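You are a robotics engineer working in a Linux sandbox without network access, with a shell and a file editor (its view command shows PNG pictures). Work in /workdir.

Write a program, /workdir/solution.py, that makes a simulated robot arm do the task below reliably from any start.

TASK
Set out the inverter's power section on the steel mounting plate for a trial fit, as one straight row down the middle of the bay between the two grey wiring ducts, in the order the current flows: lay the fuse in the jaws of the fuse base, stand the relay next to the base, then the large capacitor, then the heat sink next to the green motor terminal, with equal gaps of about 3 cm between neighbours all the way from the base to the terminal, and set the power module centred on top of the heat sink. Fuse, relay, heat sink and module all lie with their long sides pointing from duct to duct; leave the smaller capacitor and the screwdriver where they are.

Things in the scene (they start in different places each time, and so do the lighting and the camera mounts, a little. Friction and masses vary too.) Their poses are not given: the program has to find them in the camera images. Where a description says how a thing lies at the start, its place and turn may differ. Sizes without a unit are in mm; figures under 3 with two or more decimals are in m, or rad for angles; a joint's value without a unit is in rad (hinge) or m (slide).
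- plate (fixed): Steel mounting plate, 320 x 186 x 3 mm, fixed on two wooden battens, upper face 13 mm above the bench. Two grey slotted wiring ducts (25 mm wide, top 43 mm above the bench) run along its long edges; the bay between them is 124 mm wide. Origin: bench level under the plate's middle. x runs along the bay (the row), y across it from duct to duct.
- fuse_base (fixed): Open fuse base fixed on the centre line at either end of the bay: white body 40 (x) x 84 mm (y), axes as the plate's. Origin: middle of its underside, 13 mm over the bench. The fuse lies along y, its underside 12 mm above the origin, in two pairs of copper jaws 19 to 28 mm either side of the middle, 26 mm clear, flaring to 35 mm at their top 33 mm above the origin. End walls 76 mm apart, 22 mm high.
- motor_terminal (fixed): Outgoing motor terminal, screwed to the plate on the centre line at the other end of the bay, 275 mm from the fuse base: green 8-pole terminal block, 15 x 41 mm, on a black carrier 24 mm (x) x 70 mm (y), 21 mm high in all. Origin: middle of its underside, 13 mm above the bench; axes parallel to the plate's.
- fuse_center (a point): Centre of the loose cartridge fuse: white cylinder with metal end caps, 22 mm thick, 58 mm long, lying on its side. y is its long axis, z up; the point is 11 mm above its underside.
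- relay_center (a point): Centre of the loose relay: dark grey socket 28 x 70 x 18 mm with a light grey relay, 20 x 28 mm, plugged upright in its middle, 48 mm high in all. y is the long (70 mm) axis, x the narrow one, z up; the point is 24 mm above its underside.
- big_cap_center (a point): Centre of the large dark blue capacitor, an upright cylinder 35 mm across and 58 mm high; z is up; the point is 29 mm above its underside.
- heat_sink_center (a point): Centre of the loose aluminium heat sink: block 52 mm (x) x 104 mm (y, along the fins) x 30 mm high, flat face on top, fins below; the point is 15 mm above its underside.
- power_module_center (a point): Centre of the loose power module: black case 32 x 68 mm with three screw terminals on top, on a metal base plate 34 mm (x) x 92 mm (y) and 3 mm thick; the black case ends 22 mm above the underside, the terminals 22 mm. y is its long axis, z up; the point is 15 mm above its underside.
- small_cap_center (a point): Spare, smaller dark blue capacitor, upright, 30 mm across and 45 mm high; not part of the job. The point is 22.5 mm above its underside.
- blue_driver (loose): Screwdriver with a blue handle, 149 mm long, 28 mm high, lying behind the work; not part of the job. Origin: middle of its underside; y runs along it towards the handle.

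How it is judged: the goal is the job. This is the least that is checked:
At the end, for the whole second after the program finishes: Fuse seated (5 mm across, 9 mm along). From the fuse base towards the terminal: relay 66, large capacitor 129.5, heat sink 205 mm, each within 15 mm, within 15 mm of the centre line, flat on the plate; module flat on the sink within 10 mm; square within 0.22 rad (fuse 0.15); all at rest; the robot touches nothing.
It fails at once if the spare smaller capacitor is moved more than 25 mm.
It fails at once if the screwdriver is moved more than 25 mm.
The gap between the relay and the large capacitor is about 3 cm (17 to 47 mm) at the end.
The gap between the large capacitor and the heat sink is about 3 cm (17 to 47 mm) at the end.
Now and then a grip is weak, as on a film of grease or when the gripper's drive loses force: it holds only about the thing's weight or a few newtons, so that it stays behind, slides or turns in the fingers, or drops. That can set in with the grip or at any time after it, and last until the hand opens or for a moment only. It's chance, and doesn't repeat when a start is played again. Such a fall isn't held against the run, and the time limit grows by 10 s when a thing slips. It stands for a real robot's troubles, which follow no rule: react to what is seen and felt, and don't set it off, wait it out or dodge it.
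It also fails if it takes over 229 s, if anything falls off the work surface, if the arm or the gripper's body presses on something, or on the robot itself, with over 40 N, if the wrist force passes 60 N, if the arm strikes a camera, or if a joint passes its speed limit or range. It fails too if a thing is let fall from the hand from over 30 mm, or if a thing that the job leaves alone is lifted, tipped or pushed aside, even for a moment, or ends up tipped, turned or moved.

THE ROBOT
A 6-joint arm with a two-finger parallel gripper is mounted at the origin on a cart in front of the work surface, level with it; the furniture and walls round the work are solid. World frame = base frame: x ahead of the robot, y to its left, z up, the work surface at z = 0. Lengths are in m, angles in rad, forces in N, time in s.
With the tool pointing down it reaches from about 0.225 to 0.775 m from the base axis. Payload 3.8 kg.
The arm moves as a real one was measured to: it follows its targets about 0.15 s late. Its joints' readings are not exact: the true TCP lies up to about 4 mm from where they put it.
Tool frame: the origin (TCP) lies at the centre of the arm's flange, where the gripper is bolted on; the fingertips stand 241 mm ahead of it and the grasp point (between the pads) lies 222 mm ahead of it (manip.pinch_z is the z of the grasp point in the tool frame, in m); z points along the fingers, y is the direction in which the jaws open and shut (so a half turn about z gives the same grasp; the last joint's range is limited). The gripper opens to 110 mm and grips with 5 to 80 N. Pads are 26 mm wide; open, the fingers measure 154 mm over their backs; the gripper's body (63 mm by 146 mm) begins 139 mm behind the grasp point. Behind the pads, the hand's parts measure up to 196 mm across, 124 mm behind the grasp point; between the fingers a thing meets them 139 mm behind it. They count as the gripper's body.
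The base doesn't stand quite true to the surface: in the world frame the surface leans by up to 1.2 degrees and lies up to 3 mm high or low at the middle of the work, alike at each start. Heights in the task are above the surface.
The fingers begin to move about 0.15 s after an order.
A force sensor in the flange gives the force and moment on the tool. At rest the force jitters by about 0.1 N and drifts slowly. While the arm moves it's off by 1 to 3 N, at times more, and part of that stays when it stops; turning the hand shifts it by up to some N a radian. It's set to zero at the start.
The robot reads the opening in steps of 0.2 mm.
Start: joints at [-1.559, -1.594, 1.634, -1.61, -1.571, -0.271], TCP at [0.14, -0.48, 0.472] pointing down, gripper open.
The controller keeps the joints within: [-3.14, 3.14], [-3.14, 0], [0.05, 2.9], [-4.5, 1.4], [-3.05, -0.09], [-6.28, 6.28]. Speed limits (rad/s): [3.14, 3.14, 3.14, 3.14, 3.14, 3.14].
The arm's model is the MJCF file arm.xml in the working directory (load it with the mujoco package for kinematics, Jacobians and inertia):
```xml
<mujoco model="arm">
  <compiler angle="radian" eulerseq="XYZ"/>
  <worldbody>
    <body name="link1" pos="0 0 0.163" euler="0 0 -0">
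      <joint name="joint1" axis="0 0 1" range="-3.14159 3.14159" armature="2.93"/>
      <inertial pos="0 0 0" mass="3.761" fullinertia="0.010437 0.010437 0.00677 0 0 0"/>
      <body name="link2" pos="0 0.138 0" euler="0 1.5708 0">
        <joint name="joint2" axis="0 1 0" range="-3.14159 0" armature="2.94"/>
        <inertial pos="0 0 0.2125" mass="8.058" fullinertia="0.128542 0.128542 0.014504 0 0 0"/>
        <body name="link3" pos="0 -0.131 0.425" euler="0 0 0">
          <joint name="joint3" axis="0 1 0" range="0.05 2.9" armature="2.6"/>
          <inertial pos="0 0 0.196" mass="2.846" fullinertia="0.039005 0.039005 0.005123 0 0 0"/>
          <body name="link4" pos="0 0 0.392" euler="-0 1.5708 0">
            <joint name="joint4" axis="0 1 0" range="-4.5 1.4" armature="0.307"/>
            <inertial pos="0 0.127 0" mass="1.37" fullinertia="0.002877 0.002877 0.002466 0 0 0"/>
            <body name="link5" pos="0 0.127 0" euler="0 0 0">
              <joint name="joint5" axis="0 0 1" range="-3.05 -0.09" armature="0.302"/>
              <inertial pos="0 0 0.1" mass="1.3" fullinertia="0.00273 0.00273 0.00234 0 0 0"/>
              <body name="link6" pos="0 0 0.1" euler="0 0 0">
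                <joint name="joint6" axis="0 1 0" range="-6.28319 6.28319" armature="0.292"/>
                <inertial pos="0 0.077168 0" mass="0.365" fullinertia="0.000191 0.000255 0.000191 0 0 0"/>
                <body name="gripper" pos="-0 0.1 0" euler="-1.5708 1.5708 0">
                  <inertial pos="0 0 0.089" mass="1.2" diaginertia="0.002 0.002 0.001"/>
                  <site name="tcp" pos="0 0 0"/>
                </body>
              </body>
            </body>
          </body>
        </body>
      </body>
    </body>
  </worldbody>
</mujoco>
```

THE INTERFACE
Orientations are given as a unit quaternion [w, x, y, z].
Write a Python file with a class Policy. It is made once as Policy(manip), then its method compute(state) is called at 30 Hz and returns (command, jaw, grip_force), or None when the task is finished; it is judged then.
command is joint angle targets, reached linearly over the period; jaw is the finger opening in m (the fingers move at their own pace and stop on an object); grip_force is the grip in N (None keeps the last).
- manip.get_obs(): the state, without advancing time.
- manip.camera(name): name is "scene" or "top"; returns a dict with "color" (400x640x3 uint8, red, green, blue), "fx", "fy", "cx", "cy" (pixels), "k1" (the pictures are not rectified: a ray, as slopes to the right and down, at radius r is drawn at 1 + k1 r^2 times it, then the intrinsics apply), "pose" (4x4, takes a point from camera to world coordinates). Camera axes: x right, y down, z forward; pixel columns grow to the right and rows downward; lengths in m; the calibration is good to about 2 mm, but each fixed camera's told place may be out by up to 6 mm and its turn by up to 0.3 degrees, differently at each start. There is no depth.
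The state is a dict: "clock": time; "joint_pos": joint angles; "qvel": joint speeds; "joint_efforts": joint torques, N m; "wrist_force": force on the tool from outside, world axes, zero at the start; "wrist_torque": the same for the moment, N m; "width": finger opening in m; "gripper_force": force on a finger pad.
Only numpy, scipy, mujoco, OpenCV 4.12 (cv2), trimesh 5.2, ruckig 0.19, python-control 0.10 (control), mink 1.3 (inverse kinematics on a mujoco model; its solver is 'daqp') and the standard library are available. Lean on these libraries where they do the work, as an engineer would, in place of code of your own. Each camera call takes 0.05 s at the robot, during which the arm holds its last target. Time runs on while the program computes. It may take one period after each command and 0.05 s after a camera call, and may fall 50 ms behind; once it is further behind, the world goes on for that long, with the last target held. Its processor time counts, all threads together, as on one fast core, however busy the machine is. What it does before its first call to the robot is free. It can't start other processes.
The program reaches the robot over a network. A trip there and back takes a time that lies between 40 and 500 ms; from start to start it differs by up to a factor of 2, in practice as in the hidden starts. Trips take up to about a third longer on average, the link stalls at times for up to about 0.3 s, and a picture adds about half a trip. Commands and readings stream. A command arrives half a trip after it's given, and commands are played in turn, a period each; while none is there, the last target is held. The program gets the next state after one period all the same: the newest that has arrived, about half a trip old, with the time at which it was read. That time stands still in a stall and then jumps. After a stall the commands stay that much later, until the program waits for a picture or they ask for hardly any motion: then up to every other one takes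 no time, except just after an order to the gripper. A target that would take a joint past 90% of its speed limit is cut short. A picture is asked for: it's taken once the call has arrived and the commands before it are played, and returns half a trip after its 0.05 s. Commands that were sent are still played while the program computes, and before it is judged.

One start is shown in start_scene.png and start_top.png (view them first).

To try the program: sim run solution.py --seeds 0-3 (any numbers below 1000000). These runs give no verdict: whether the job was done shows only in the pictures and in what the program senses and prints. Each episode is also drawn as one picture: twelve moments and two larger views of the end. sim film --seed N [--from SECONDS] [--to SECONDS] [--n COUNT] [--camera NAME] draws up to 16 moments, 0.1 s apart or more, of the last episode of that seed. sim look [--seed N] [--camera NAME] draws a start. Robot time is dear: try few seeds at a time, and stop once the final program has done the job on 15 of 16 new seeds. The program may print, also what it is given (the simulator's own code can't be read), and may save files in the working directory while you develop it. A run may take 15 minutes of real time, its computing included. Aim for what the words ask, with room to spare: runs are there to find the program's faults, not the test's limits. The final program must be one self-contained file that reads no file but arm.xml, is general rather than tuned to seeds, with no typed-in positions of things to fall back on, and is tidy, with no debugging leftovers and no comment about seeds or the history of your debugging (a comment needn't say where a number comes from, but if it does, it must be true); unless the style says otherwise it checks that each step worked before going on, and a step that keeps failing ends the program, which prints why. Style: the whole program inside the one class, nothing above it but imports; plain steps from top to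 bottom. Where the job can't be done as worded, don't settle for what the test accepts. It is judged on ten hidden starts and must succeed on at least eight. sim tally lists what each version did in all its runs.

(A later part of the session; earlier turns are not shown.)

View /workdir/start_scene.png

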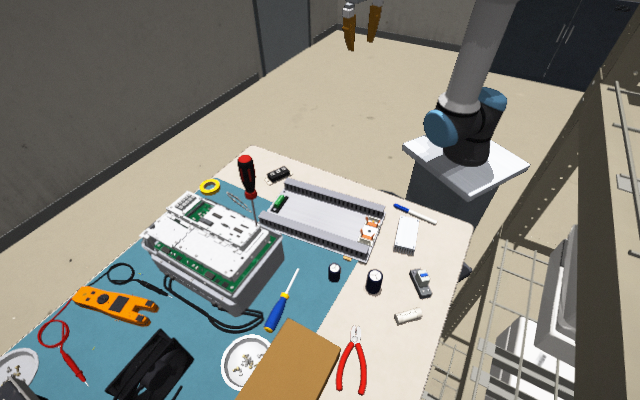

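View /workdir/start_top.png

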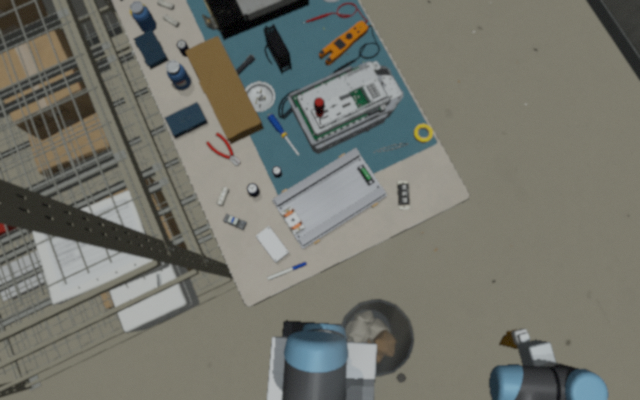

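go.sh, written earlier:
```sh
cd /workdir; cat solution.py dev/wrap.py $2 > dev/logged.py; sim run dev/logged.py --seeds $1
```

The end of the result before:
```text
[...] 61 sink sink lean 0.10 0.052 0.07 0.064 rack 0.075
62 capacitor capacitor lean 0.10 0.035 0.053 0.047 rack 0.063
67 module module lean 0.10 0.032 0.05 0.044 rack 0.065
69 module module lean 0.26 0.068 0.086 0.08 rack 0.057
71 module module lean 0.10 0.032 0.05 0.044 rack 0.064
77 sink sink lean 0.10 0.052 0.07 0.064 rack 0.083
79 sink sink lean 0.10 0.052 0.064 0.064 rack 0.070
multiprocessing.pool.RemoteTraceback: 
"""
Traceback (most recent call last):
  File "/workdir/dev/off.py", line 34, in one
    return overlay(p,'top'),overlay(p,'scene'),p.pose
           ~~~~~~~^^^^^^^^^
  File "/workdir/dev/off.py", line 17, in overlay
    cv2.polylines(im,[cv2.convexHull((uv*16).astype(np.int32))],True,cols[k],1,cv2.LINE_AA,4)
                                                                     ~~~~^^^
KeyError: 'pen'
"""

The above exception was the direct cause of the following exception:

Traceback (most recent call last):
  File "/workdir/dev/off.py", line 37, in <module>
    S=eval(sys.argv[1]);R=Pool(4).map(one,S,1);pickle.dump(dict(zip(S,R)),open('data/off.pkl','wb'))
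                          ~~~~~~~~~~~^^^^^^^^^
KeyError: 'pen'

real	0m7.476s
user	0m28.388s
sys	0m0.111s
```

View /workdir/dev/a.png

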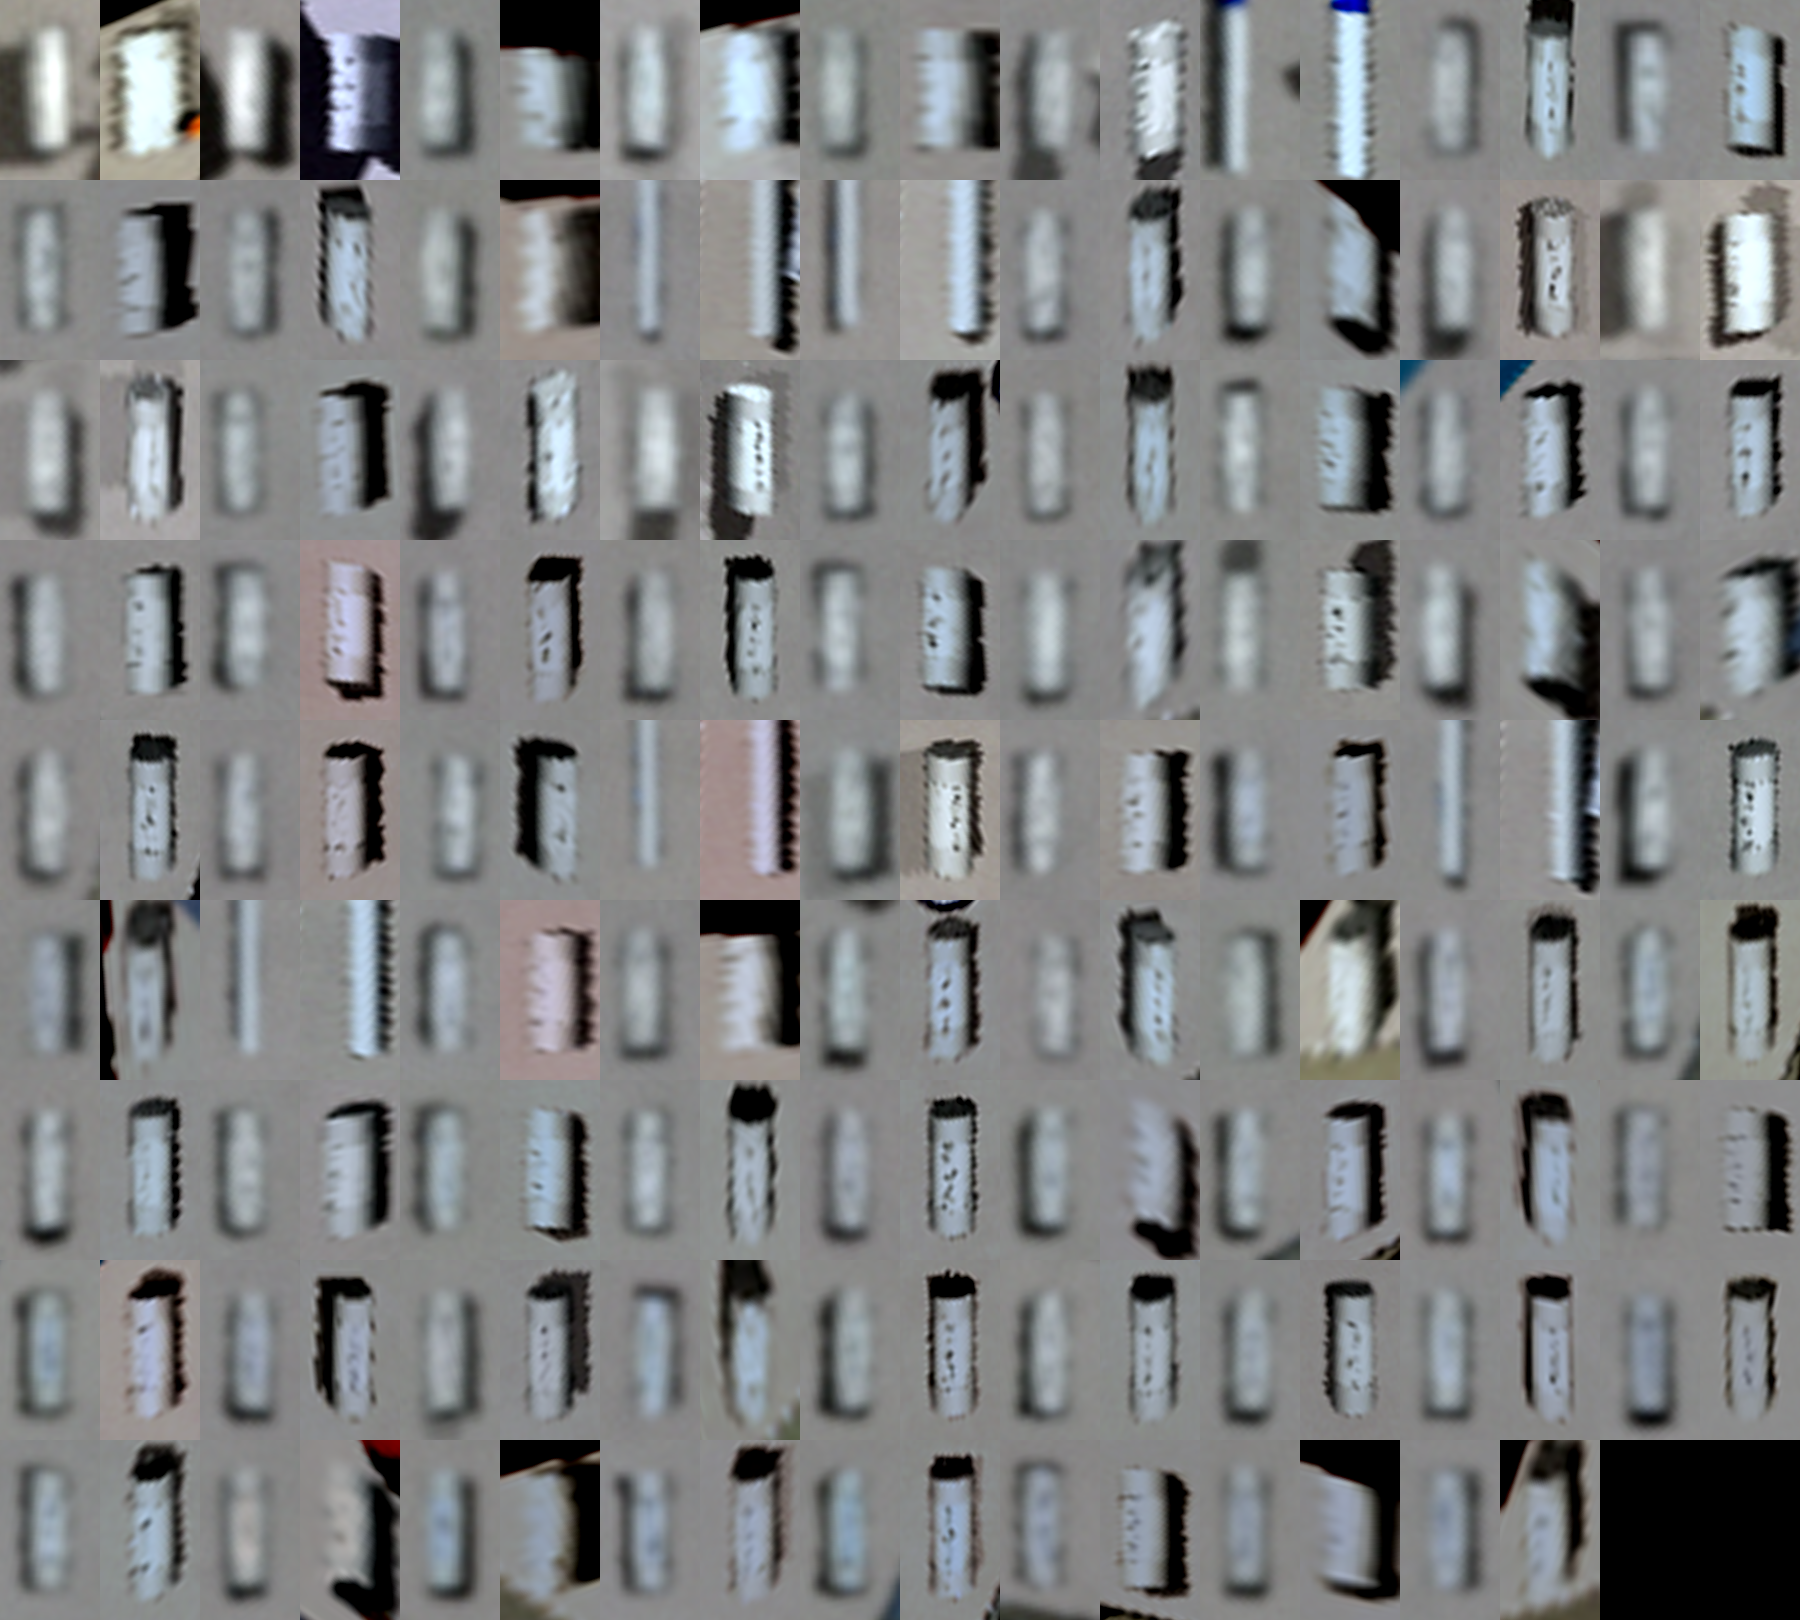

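```bash
cd /workdir; PYTHONPATH=dev python - <<'E'
from ed import *
rep("(1.2, 1.23, 1.28)","(1.45, 1.5, 1.57)")
rep("cols=dict(","cols=dict(pen=(0,0,0),",'dev/off.py')
E
python dev/off.py "range(80)" | sort -n > data/off.txt; python dev/sum.py | sed -n '1,5p;26,28p'; python dev/t7.py
cat > dev/t9.py <<'E'
from rep import *
p,_,_=restore('data/run_2676357.pkl',5);d=load(0);A=[]
for n,c in p.cams.items():
    c['img']=d[n]['img']
    S,Z=np.meshgrid(np.arange(.38,1.08,.001),np.arange(.8,-.3,-.001));P=S[...,None]*[.866,.5,0]+Z[...,None]*[0,0,1]+.128*np.array([-.5,.866,0])
    uv=p.project(c,P).astype(np.float32);im=cv2.remap(c['img'],uv[...,0],uv[...,1],cv2.INTER_CUBIC)*1.4;im[::100,::3]=255;im[::3,20::100]=255;A.append(im)
save('dev/b.png',np.hstack(A));print({n:c['pose'][:3,3]@np.array([[.866,.5,0],[-.5,.866,0],[0,0,1]]).T for n,c in p.cams.items()})
E
python dev/t9.py
```

View /workdir/dev/b.png

```text
0  capa 0.86/0.58 q0.70 d2 spar 0.75/0.27 q-0.99 d0 modu 0.83/0.42 q0.71 d2 sink 1.05/0.15 q0.93 d2 rela 0.76/0.21 q0.87 d2 pen 0.86/0.74 q-0.97 d0 fuse 0.90/0.44 q0.88 d1 t 1.5 5.1 0.5
fuse 80 minscore 0.59 
  margin [(64, 0.64, 0.57, 0.89, 4.0), (52, 0.76, 0.65, 0.75, 1.0), (45, 0.59, 0.46, 0.84, 9.0), (70, 0.75, 0.59, 0.79, 10.0), (24, 0.62, 0.44, 0.78, 2.0)] 
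  q [(74, 0.75, 0.43, 0.72, 2.0), (20, 0.62, 0.41, 0.74, 3.0), (52, 0.76, 0.65, 0.75, 1.0)] 
  d [(70, 0.75, 0.59, 0.79, 10.0), (45, 0.59, 0.46, 0.84, 9.0), (58, 0.69, 0.46, 0.92, 7.0), (76, 0.81, 0.53, 0.88, 7.0)]
pen 80 minscore 0.63 
  margin [(15, 0.76, 0.75, -0.98, 0.0), (64, 0.78, 0.77, -0.78, 0.0), (14, 0.69, 0.67, -0.98, 0.0), (20, 0.74, 0.72, -0.99, 0.0), (24, 0.76, 0.74, -0.98, 0.0)] 
  q [(20, 0.74, 0.72, -0.99, 0.0), (1, 0.85, 0.6, -0.98, 0.0), (3, 0.84, 0.76, -0.98, 0.0)] 
{'top': array([ 0.257, -0.1  ,  1.535]), 'scene': array([ 1.041, -0.005,  0.654])}
```

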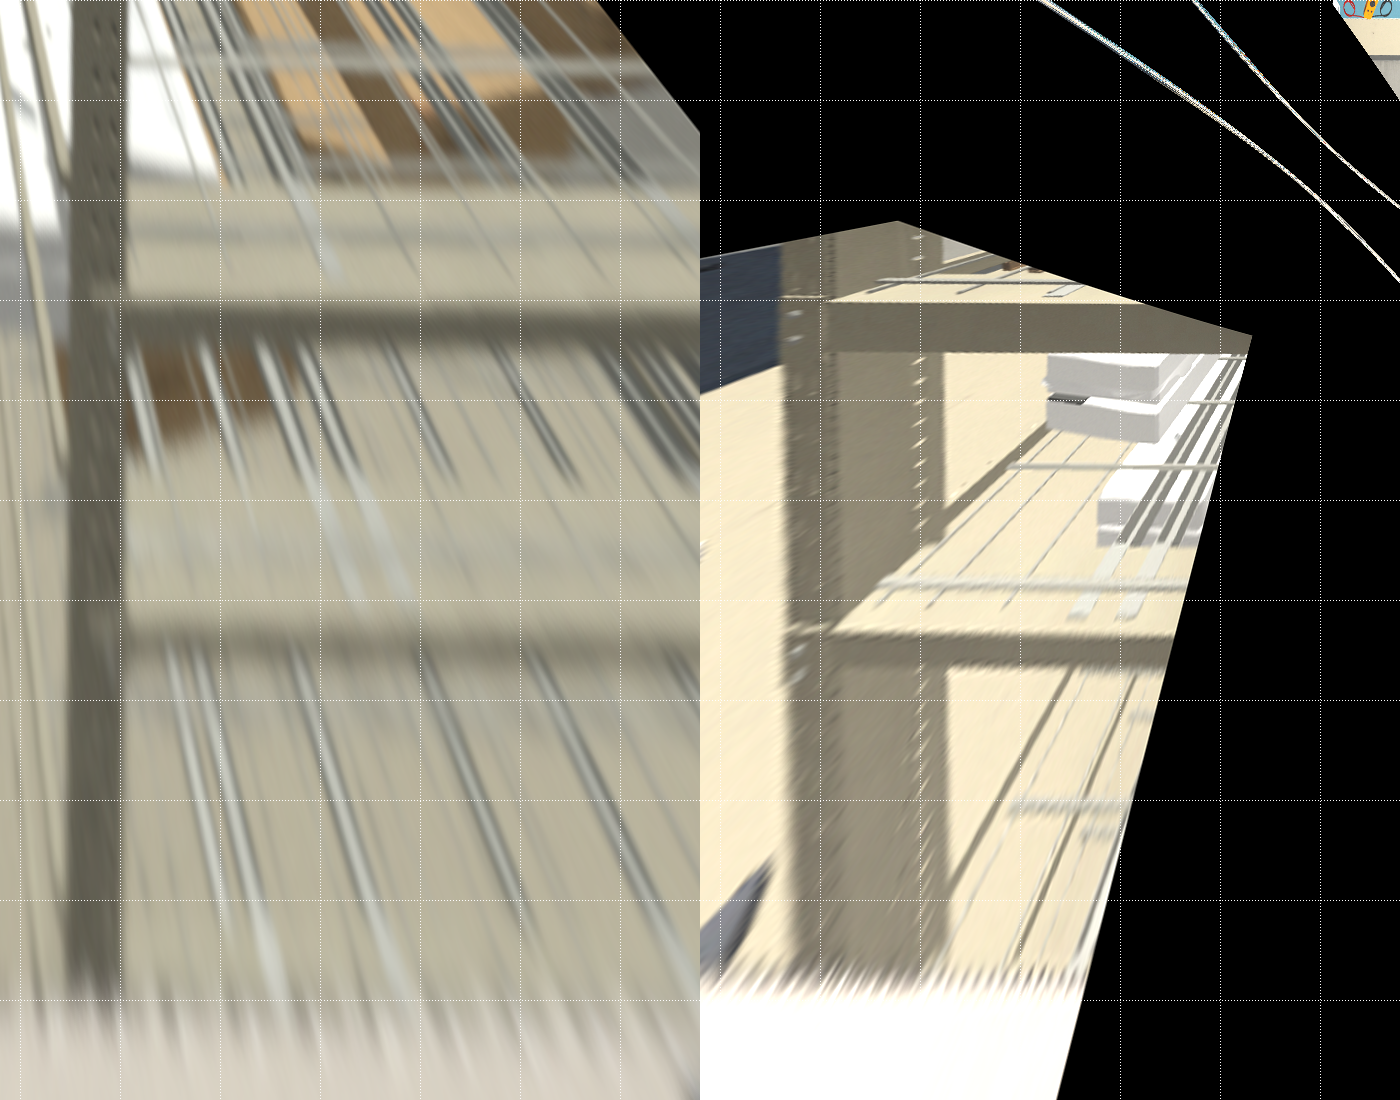

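View /workdir/dev/a.png

```bash
cd /workdir; PYTHONPATH=dev python - <<'E'
from ed import *
rep("0, 0.128])","0, 0.126])")
meth('reachable','''
    def passable(self, *hands):
        """Whether the arm can go through these hand poses in turn and stay clear of the rack."""
        q = self.q
        for start, end in itertools.pairwise([self.hand, *hands]):
            for path in np.linspace(self.to_path(start), self.to_path(end), 9)[1:]:
                hand = self.from_path(path)
                q = self.solve_arm(hand, q)
                if q is None or self.rack_room(self.apply(hand, self.body_points)) < 0:
                    return False
                if self.rack_room(self.apply(np.linalg.inv(self.bench), self.arm.data.xpos[4:])) < 0.052:
                    return False
        return True

    def rack_room(self, points):
        return (points @ self.RACK[:3]).min() + self.RACK[3]
''')
rep("self.reachable(pick @ flip) and self.reachable(place @ flip)","self.passable(pick @ flip, place @ flip)")
rep("others), (points @ self.RACK[:3]).min() + self.RACK[3])","others), self.rack_room(points))")
E
python dev/t8.py | sort -n; time bash dev/go.sh 1-4
```

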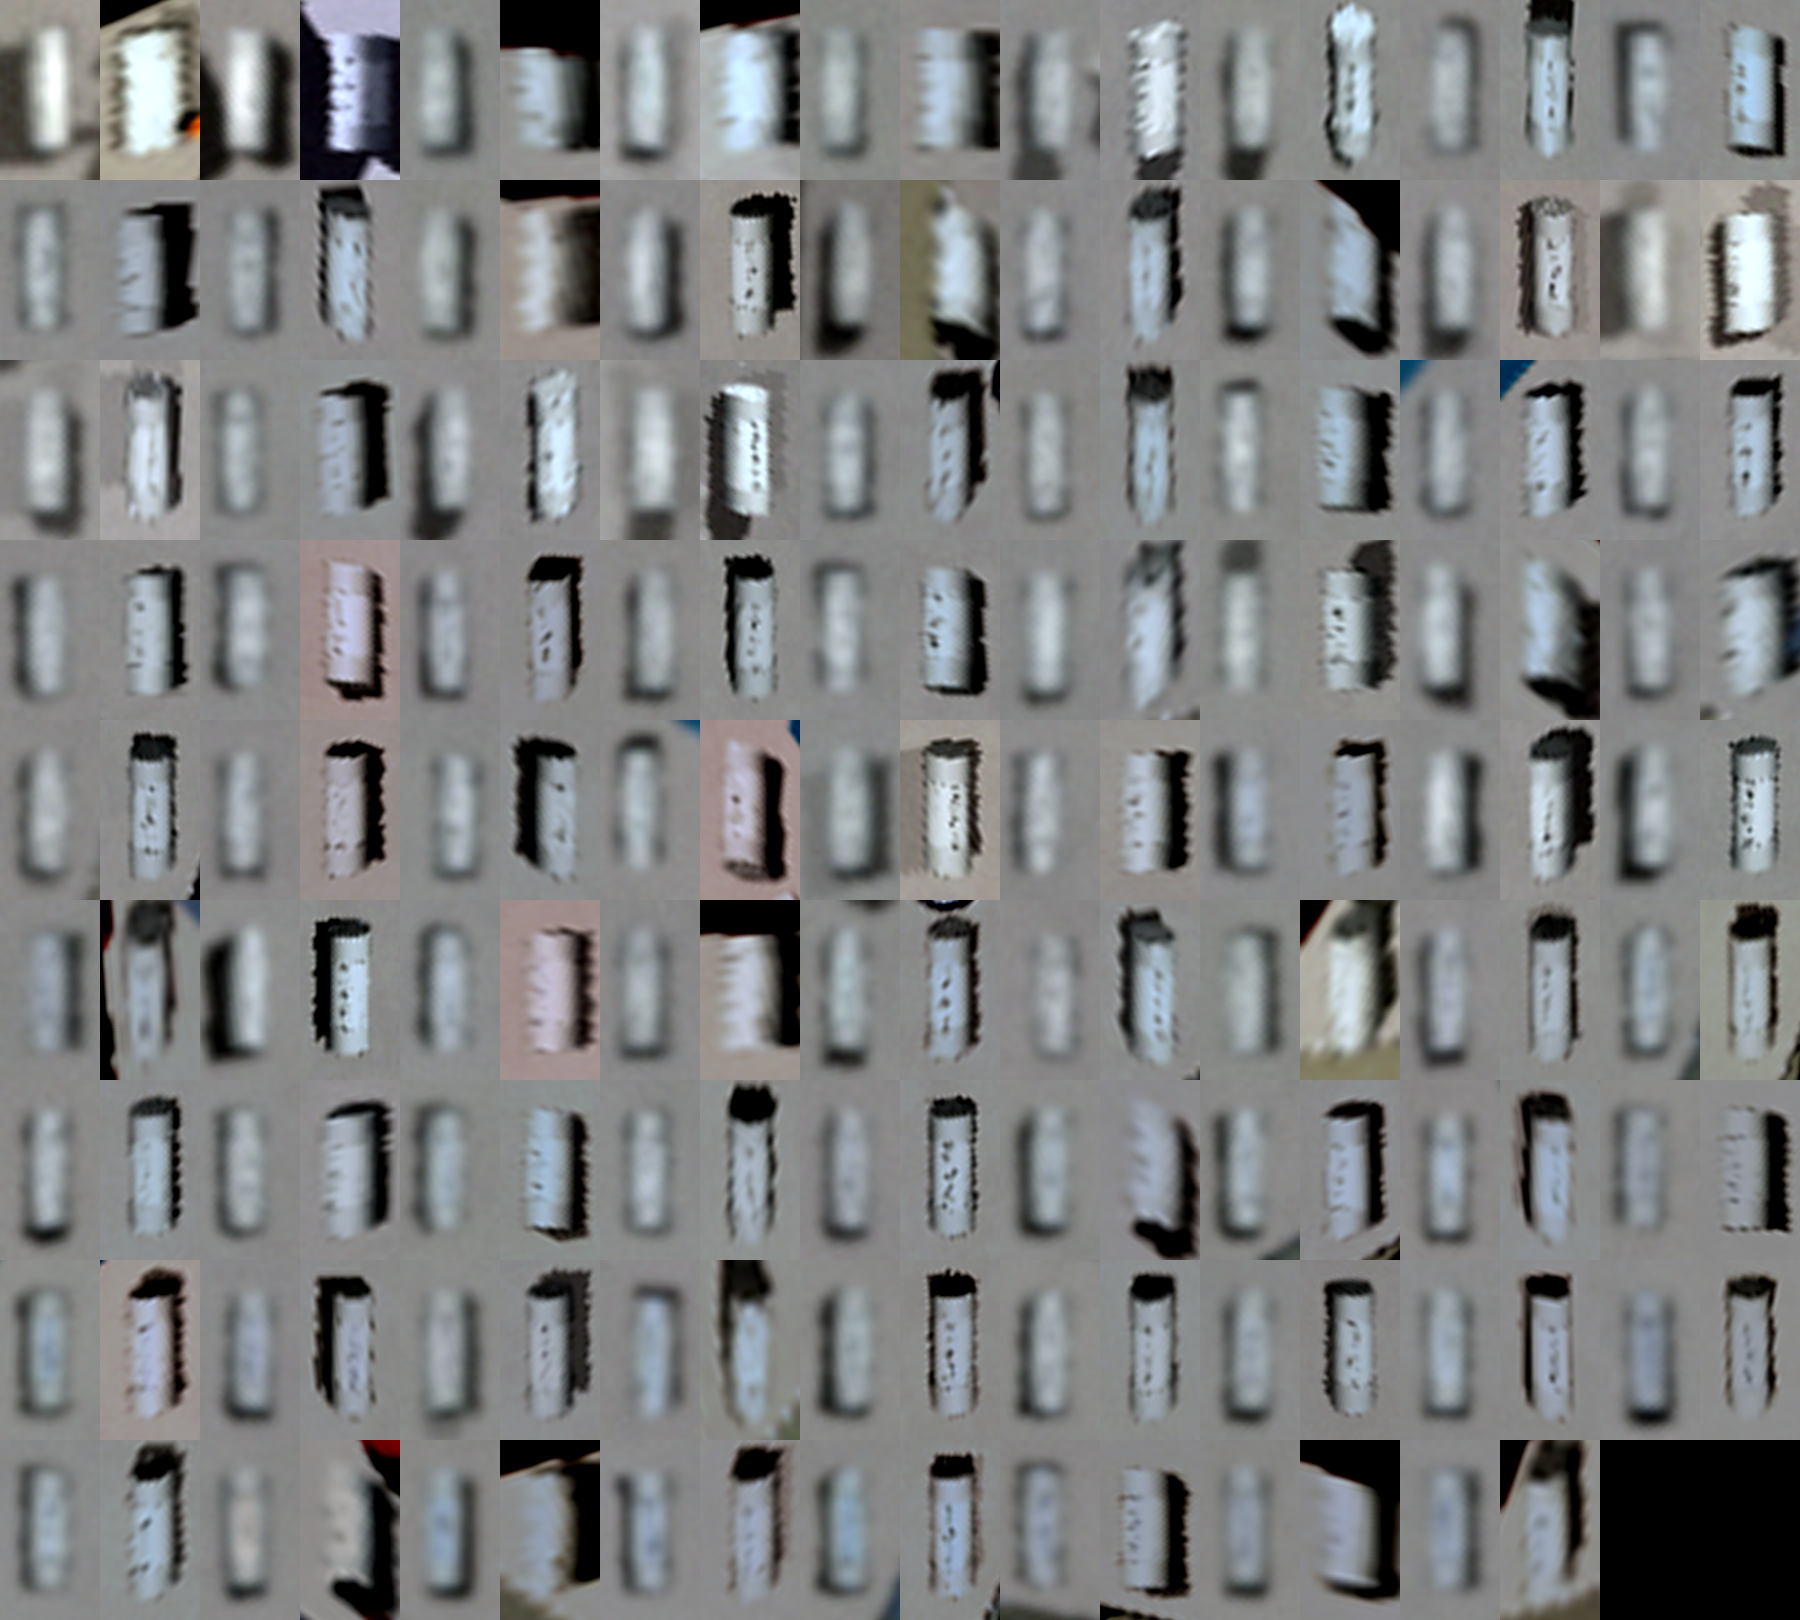

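```text
[ 0.055  0.43  -0.507] [0.73  0.722 0.664] [0.055 0.06  0.061 0.061 0.061 0.062 0.062 0.063 0.063 0.065 0.065 0.065 0.068 0.069 0.07  0.071 0.071 0.072 0.072 0.073]
3 capacitor capacitor lean 0.26 0.035 0.053 0.047 rack 0.065
4 sink sink lean 0.10 0.052 0.07 0.064 rack 0.075
7 capacitor capacitor lean 0.10 0.035 0.053 0.047 rack 0.061
8 fuse fuse lean 0.28 0.022 0.04 0.034 rack 0.063
11 module module lean 0.10 0.032 0.05 0.044 rack 0.079
13 fuse fuse lean 0.28 0.022 0.04 0.034 rack 0.062
16 fuse fuse lean 0.10 0.022 0.04 0.034 rack 0.072
16 module module lean 0.10 0.032 0.05 0.044 rack 0.072
27 module module lean 0.10 0.032 0.05 0.044 rack 0.079
36 fuse fuse lean 0.10 0.022 0.03 0.034 rack 0.069
46 fuse fuse lean 0.28 0.022 0.04 0.034 rack 0.060
53 module module lean 0.10 0.032 0.05 0.044 rack 0.082
55 sink sink lean 0.10 0.052 0.07 0.064 rack 0.080
57 capacitor capacitor lean 0.26 0.035 0.053 0.047 rack 0.061
58 sink sink lean 0.10 0.052 0.07 0.064 rack 0.080
59 fuse fuse lean 0.10 0.022 0.04 0.034 rack 0.065
61 sink sink lean 0.10 0.052 0.07 0.064 rack 0.073
62 capacitor capacitor lean 0.10 0.035 0.053 0.047 rack 0.061
67 module module lean 0.10 0.032 0.05 0.044 rack 0.063
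69 module module lean 0.26 0.068 0.086 0.08 rack 0.055
71 module module lean 0.10 0.032 0.05 0.044 rack 0.062
77 sink sink lean 0.10 0.052 0.07 0.064 rack 0.081
79 sink sink lean 0.10 0.052 0.06 0.064 rack 0.068
seed 1: ran (172.66 s, 18.4 s of it while the program computed)
  peaks (forces smoothed over 0.04 s; joint_speed as a share of its limit): {'wrist_N': 32.95, 'joint_speed': 0.79}
  printed:
    8.8   feel [580.2 -76.6  12.2] w 0.5 f 8.3
    14.0   feel [485.7  52.5  13.8] w 0.5 f 11.1
    17.8 cal z@.55 0.3 slope [ 2.5 17.4] sights 6
    30.1 pick fuse from 17.8 [540.3 276.2   4. ] lean 0.00 0.00 open 40 w 19.9/22 f 15.0 to [ 618.8 -123.7   29. ]
    37.5   feel [ 618.8 -123.7   29.7] w 20.0 f 15.0
    40.5   seen fuse mm [ 3.1 -2.2  0. ] yaw 0.007 up 1.000 q 0.85
    46.1 pick relay from 40.5 [623.9 285.8  22. ] lean 0.00 0.00 open 38 w 19.9/20 f 15.0 to [579.3 -70.8  35. ]
    51.2   feel [579.3 -70.8  35.5] w 19.9 f 15.0
    54.0   seen relay mm [ 1.8 -1.4  0. ] yaw 0.006 up 1.000 q 0.87
    59.5 pick sink from 54.0 [ 645.7 -314.2    7. ] lean 0.00 0.00 open 70 w 50.2/52 f 15.0 to [496.2  40.6  20. ]
    65.1   feel [496.2  40.6  19.1] w 50.2 f 15.0
    68.0   seen sink mm [2.9 1.2 0.9] yaw 0.004 up 0.996 q 0.90
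    73.8 pick capacitor from 68.0 [548.1 357.8  24. ] lean 0.00 0.00 open 53 w 32.8/35 f 15.0 to [541.4 -19.9  37. ]
    79.0   feel [541.4 -19.9  37.4] w 32.8 f 15.0
    81.8   seen capacitor mm [ 1.8 -0.9  0. ] yaw 0.000 up 1.000 q 0.83
    87.5 pick module from 81.8 [413.3 285.6   5. ] lean 0.00 0.09 open 50 w 31.4/32 f 15.0 to [494.9  41.   48.8]
    92.2   feel [494.9  41.   49.9] w 31.4 f 15.2
    94.8   seen sink mm [ 4.   2.2 -2.9] yaw 0.011 up 0.983 q 0.85
    94.8   seen module mm [ 4.9 -2.4  4.7] yaw 0.000 up 0.998 q 0.69
    104.1   feel None w 60.1 f 0.2
    Poor grip on the sink: 60.1 mm, 0.2 N.
    105.7 pick sink from 94.8 [492.1  42.5  25.1] lean 0.41 0.39 open 60 w 66.1/52 f 0.0 to [496.2  40.6  28. ]
    107.3   seen sink mm [ 7.   0.9 -1.6] yaw -0.011 up 0.990 q 0.85
    107.3   seen module mm [ 2.5 -0.9  1.6] yaw 0.006 up 0.990 q 0.68
    116.3   feel None w 64.1 f 0.0
    117.1 pick sink from 107.3 [491.3  45.7  26.4] lean 0.04 0.00 open 64 w 50.1/52 f 15.0 to [496.2  40.6  28. ]
    123.2   feel [496.2  40.6  27.7] w 50.1 f 15.0
    126.0   seen sink mm [ 4.3  0.2 -3.8] yaw 0.018 up 0.980 q 0.82
    126.0   seen module mm [ 2.8 -1.3  3.9] yaw -0.022 up 0.980 q 0.67
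    134.9   feel None w 60.1 f 0.4
    Poor grip on the sink: 60.1 mm, 0.4 N.
    136.5 pick sink from 126.0 [493.5  44.   24.2] lean 0.42 0.39 open 60 w 66.1/52 f 0.0 to [496.2  40.6  28. ]
    138.1   seen sink mm [ 7.4 -0.1 -1.5] yaw -0.008 up 0.991 q 0.84
    138.1   seen module mm [ 0.5 -1.5  4.2] yaw 0.006 up 0.999 q 0.71
    147.0   feel None w 64.1 f 0.0
    147.9 pick sink from 138.1 [491.9  46.6  26.5] lean 0.04 0.00 open 64 w 50.1/52 f 15.0 to [496.2  40.6  28. ]
    154.0   feel [496.2  40.6  27.5] w 50.1 f 15.0
    156.8   seen sink mm [ 4.5 -0.  -4. ] yaw 0.017 up 0.978 q 0.83
    156.8   seen module mm [ 0.2 -1.1  4.7] yaw -0.008 up 0.978 q 0.69
    165.9   feel None w 60.1 f 0.4
    Poor grip on the sink: 60.1 mm, 0.4 N.
    167.5 pick sink from 156.8 [493.6  44.2  24. ] lean 0.43 0.39 open 60 w 66.1/52 f 0.0 to [496.2  40.6  28. ]
    169.1   seen sink mm [ 7.6 -0.2 -1.8] yaw -0.016 up 0.992 q 0.83
    169.1   seen module mm [-2.4 -1.1  2.4] yaw 0.010 up 0.992 q 0.68
    Stopped: the sink is still not in place after six tries.
    169.1 END fuse mm [ 3.1 -2.2  0. ] yaw 0.007 up 1.000 q 0.85
    169.1 END relay mm [ 1.8 -1.4  0. ] yaw 0.006 up 1.000 q 0.87
    169.1 END capacitor mm [ 1.8 -0.9  0. ] yaw 0.000 up 1.000 q 0.83
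    169.1 END sink mm [ 7.6 -0.2 -1.8] yaw -0.016 up 0.992 q 0.83
    169.1 END module mm [-2.4 -1.1  2.4] yaw 0.010 up 0.992 q 0.68
    data/run_2674166.pkl
seed 2: ran (98.09 s, 12.91 s of it while the program computed)
  peaks (forces smoothed over 0.04 s; joint_speed as a share of its limit): {'wrist_N': 30.73, 'joint_speed': 0.79}
  printed:
    8.8   feel [ 581.1 -122.8   11.6] w 0.5 f 8.6
    14.1   feel [516.9  23.7  13.5] w 0.5 f 10.4
    17.8 cal z@.55 0.2 slope [ 2.3 13.6] sights 6
    29.4 pick fuse from 17.8 [594.2 361.1   4. ] lean 0.00 0.00 open 40 w 20.0/22 f 15.0 to [ 599.1 -171.2   29. ]
    37.8   feel [ 599.1 -171.2   27.7] w 20.0 f 15.0
    40.8   seen fuse mm [0.3 0.2 0. ] yaw 0.006 up 1.000 q 0.84
    46.0 pick relay from 40.8 [428.4 186.   22. ] lean 0.00 0.00 open 38 w 19.9/20 f 15.0 to [ 572.4 -110.8   35. ]
    51.0   feel [ 572.4 -110.8   34.8] w 19.9 f 15.0
    53.9   seen relay mm [-0.7  0.4  0. ] yaw 0.016 up 1.000 q 0.84
    59.6 pick sink from 53.9 [489.1 315.6   7. ] lean 0.00 0.00 open 70 w 50.2/52 f 15.0 to [516.1  16.3  20. ]
    64.5   feel [516.1  16.3  19.3] w 50.2 f 15.0
    67.4   seen sink mm [ 0.5 -0.6  0. ] yaw 0.010 up 1.000 q 0.89
    73.1 pick capacitor from 67.4 [585.8 252.8  24. ] lean 0.00 0.00 open 53 w 32.8/35 f 15.0 to [546.7 -52.7  37. ]
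    78.2   feel [546.7 -52.7  36.2] w 32.8 f 15.0
    81.0   seen capacitor mm [1.  0.7 0. ] yaw 0.000 up 1.000 q 0.78
    86.5 pick module from 81.0 [ 642.  -304.7    5. ] lean 0.00 0.00 open 50 w 31.4/32 f 15.0 to [516.5  17.   48. ]
    91.6   feel [516.5  17.   48.3] w 31.4 f 15.0
    94.2   seen sink mm [ 1.  -1.3  0. ] yaw 0.007 up 1.000 q 0.73
    94.2   seen module mm [-1.1  1.4  0. ] yaw 0.014 up 1.000 q 0.79
    All five parts are seen in place.
    94.2 END fuse mm [0.3 0.2 0. ] yaw 0.006 up 1.000 q 0.84
    94.2 END relay mm [-0.7  0.4  0. ] yaw 0.016 up 1.000 q 0.84
    94.2 END capacitor mm [1.  0.7 0. ] yaw 0.000 up 1.000 q 0.78
    94.2 END sink mm [ 1.  -1.3  0. ] yaw 0.007 up 1.000 q 0.73
    94.2 END module mm [-1.1  1.4  0. ] yaw 0.014 up 1.000 q 0.79
    data/run_2536590.pkl
seed 3: ran (116.04 s, 14.13 s of it while the program computed)
  peaks (forces smoothed over 0.04 s; joint_speed as a share of its limit): {'wrist_N': 28.3, 'joint_speed': 0.79}
  printed:
    9.8   feel [ 618.  -170.7   11. ] w 0.5 f 8.1
    15.9   feel [535.2 -33.8  12.8] w 0.5 f 7.2
    20.0 cal z@.55 -0.0 slope [-1.1 10.7] sights 6
    Poor grip on the fuse: 21.3 mm, 2.4 N.
    33.8 pick fuse from 20.0 [528.3 247.6   4. ] lean 0.00 0.00 open 40 w 40.0/22 f 0.0 to [ 647.4 -207.2   29. ]
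    35.9   seen fuse mm [ 451.1 -137.   -25. ] yaw -1.464 up 1.000 q 0.88
    41.8 pick fuse from 35.9 [530.7 249.6   4. ] lean 0.00 0.00 open 40 w 20.0/22 f 15.0 to [ 647.4 -207.2   29. ]
    50.5   feel [ 647.4 -207.2   27.5] w 20.0 f 15.0
    53.6   seen fuse mm [1.6 1.4 0. ] yaw 0.020 up 1.000 q 0.88
    59.5 pick relay from 53.6 [632.1 262.7  22. ] lean 0.00 0.00 open 38 w 20.0/20 f 15.0 to [ 613.2 -150.8   35. ]
    65.6   feel [ 613.2 -150.8   33. ] w 20.0 f 15.0
    68.6   seen relay mm [ 0.2 -0.8  0. ] yaw 0.021 up 1.000 q 0.81
    74.8 pick sink from 68.6 [579.4 360.7   7. ] lean 0.00 0.00 open 70 w 50.2/52 f 15.0 to [541.1 -31.9  20. ]
    80.8   feel [541.1 -31.9  17.8] w 50.4 f 15.0
    83.8   seen sink mm [ 0.3 -1.8  0. ] yaw 0.003 up 1.000 q 0.92
    90.3 pick capacitor from 83.8 [341.3 264.9  24. ] lean 0.10 0.00 open 53 w 33.3/35 f 14.8 to [580.2 -96.4  37. ]
    95.9   feel [580.2 -96.4  37.3] w 33.1 f 14.9
    98.8   seen capacitor mm [ 0.7  2.2 -0. ] yaw 0.000 up 0.999 q 0.78
    104.8 pick module from 98.8 [ 635.5 -315.6    5. ] lean 0.00 0.00 open 50 w 31.4/32 f 15.0 to [542.5 -30.7  48. ]
    109.5   feel [542.5 -30.7  51.9] w 31.1 f 15.0
    112.0   seen sink mm [ 0.3 -1.9  0. ] yaw 0.007 up 1.000 q 0.80
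    112.0   seen module mm [-0.   0.7 -0. ] yaw 0.000 up 1.000 q 0.59
    All five parts are seen in place.
    112.0 END fuse mm [1.6 1.4 0. ] yaw 0.020 up 1.000 q 0.88
    112.0 END relay mm [ 0.2 -0.8  0. ] yaw 0.021 up 1.000 q 0.81
    112.0 END capacitor mm [ 0.7  2.2 -0. ] yaw 0.000 up 0.999 q 0.78
    112.0 END sink mm [ 0.3 -1.9  0. ] yaw 0.007 up 1.000 q 0.80
    112.0 END module mm [-0.   0.7 -0. ] yaw 0.000 up 1.000 q 0.59
    data/run_2689145.pkl
seed 4: ran (96.69 s, 13.39 s of it while the program computed)
  peaks (forces smoothed over 0.04 s; joint_speed as a share of its limit): {'wrist_N': 28.75, 'joint_speed': 0.79}
  printed:
    8.9   feel [ 573.9 -130.4   11.4] w 0.5 f 9.1
    14.3   feel [512.   17.2  13.4] w 0.5 f 9.3
    18.0 cal z@.55 0.3 slope [ 3.1 15.7] sights 6
    30.5 pick fuse from 18.0 [ 623.1 -316.2    4. ] lean 0.00 0.00 open 40 w 20.0/22 f 15.0 to [ 605.8 -177.8   29. ]
    37.0   feel [ 605.8 -177.8   29. ] w 20.0 f 15.0
    40.0   seen fuse mm [2.1 0.3 0. ] yaw 0.010 up 1.000 q 0.86
    45.5 pick relay from 40.0 [589.8 280.6  22. ] lean 0.00 0.00 open 38 w 19.9/20 f 15.0 to [ 579.2 -117.4   35. ]
    50.7   feel [ 579.2 -117.4   34.9] w 19.9 f 15.0
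    53.6   seen relay mm [0.2 0.6 0. ] yaw 0.005 up 1.000 q 0.79
    59.2 pick sink from 53.6 [389.2 282.2   7. ] lean 0.10 0.00 open 70 w 50.2/52 f 15.0 to [523.2   9.8  20. ]
    63.8   feel [523.2   9.8  23.4] w 50.1 f 15.0
    66.7   seen sink mm [0.3 0.5 0. ] yaw 0.019 up 1.000 q 0.88
    72.3 pick capacitor from 66.7 [489.2 243.4  24. ] lean 0.00 0.00 open 53 w 32.6/35 f 15.0 to [553.6 -59.3  37. ]
    77.2   feel [553.6 -59.3  37.2] w 32.8 f 15.0
    80.0   seen capacitor mm [0.8 0.1 0. ] yaw 0.000 up 1.000 q 0.74
    85.7 pick module from 80.0 [482.3 155.5   5. ] lean 0.00 0.00 open 50 w 31.4/32 f 15.0 to [522.6   9.9  48. ]
    90.1   feel [522.6   9.9  48.2] w 31.4 f 15.0
    92.7   seen sink mm [-0.8  1.5 -1.6] yaw -0.002 up 0.999 q 0.88
    92.7   seen module mm [ 0.4 -0.1  1.6] yaw 0.023 up 0.999 q 0.68
    All five parts are seen in place.
    92.7 END fuse mm [2.1 0.3 0. ] yaw 0.010 up 1.000 q 0.86
    92.7 END relay mm [0.2 0.6 0. ] yaw 0.005 up 1.000 q 0.79
    92.7 END capacitor mm [0.8 0.1 0. ] yaw 0.000 up 1.000 q 0.75
    92.7 END sink mm [-0.8  1.5 -1.6] yaw -0.002 up 0.999 q 0.88
    92.7 END module mm [ 0.4 -0.1  1.6] yaw 0.023 up 0.999 q 0.68
    data/run_2696102.pkl
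seed 1 drawn, picture: /workdir/pics/film_8_1.png
seed 2 drawn, picture: /workdir/pics/film_8_2.png
seed 3 drawn, picture: /workdir/pics/film_8_3.png
seed 4 drawn, picture: /workdir/pics/film_8_4.png
4 run

real	1m35.378s
user	0m0.035s
sys	0m0.003s
```

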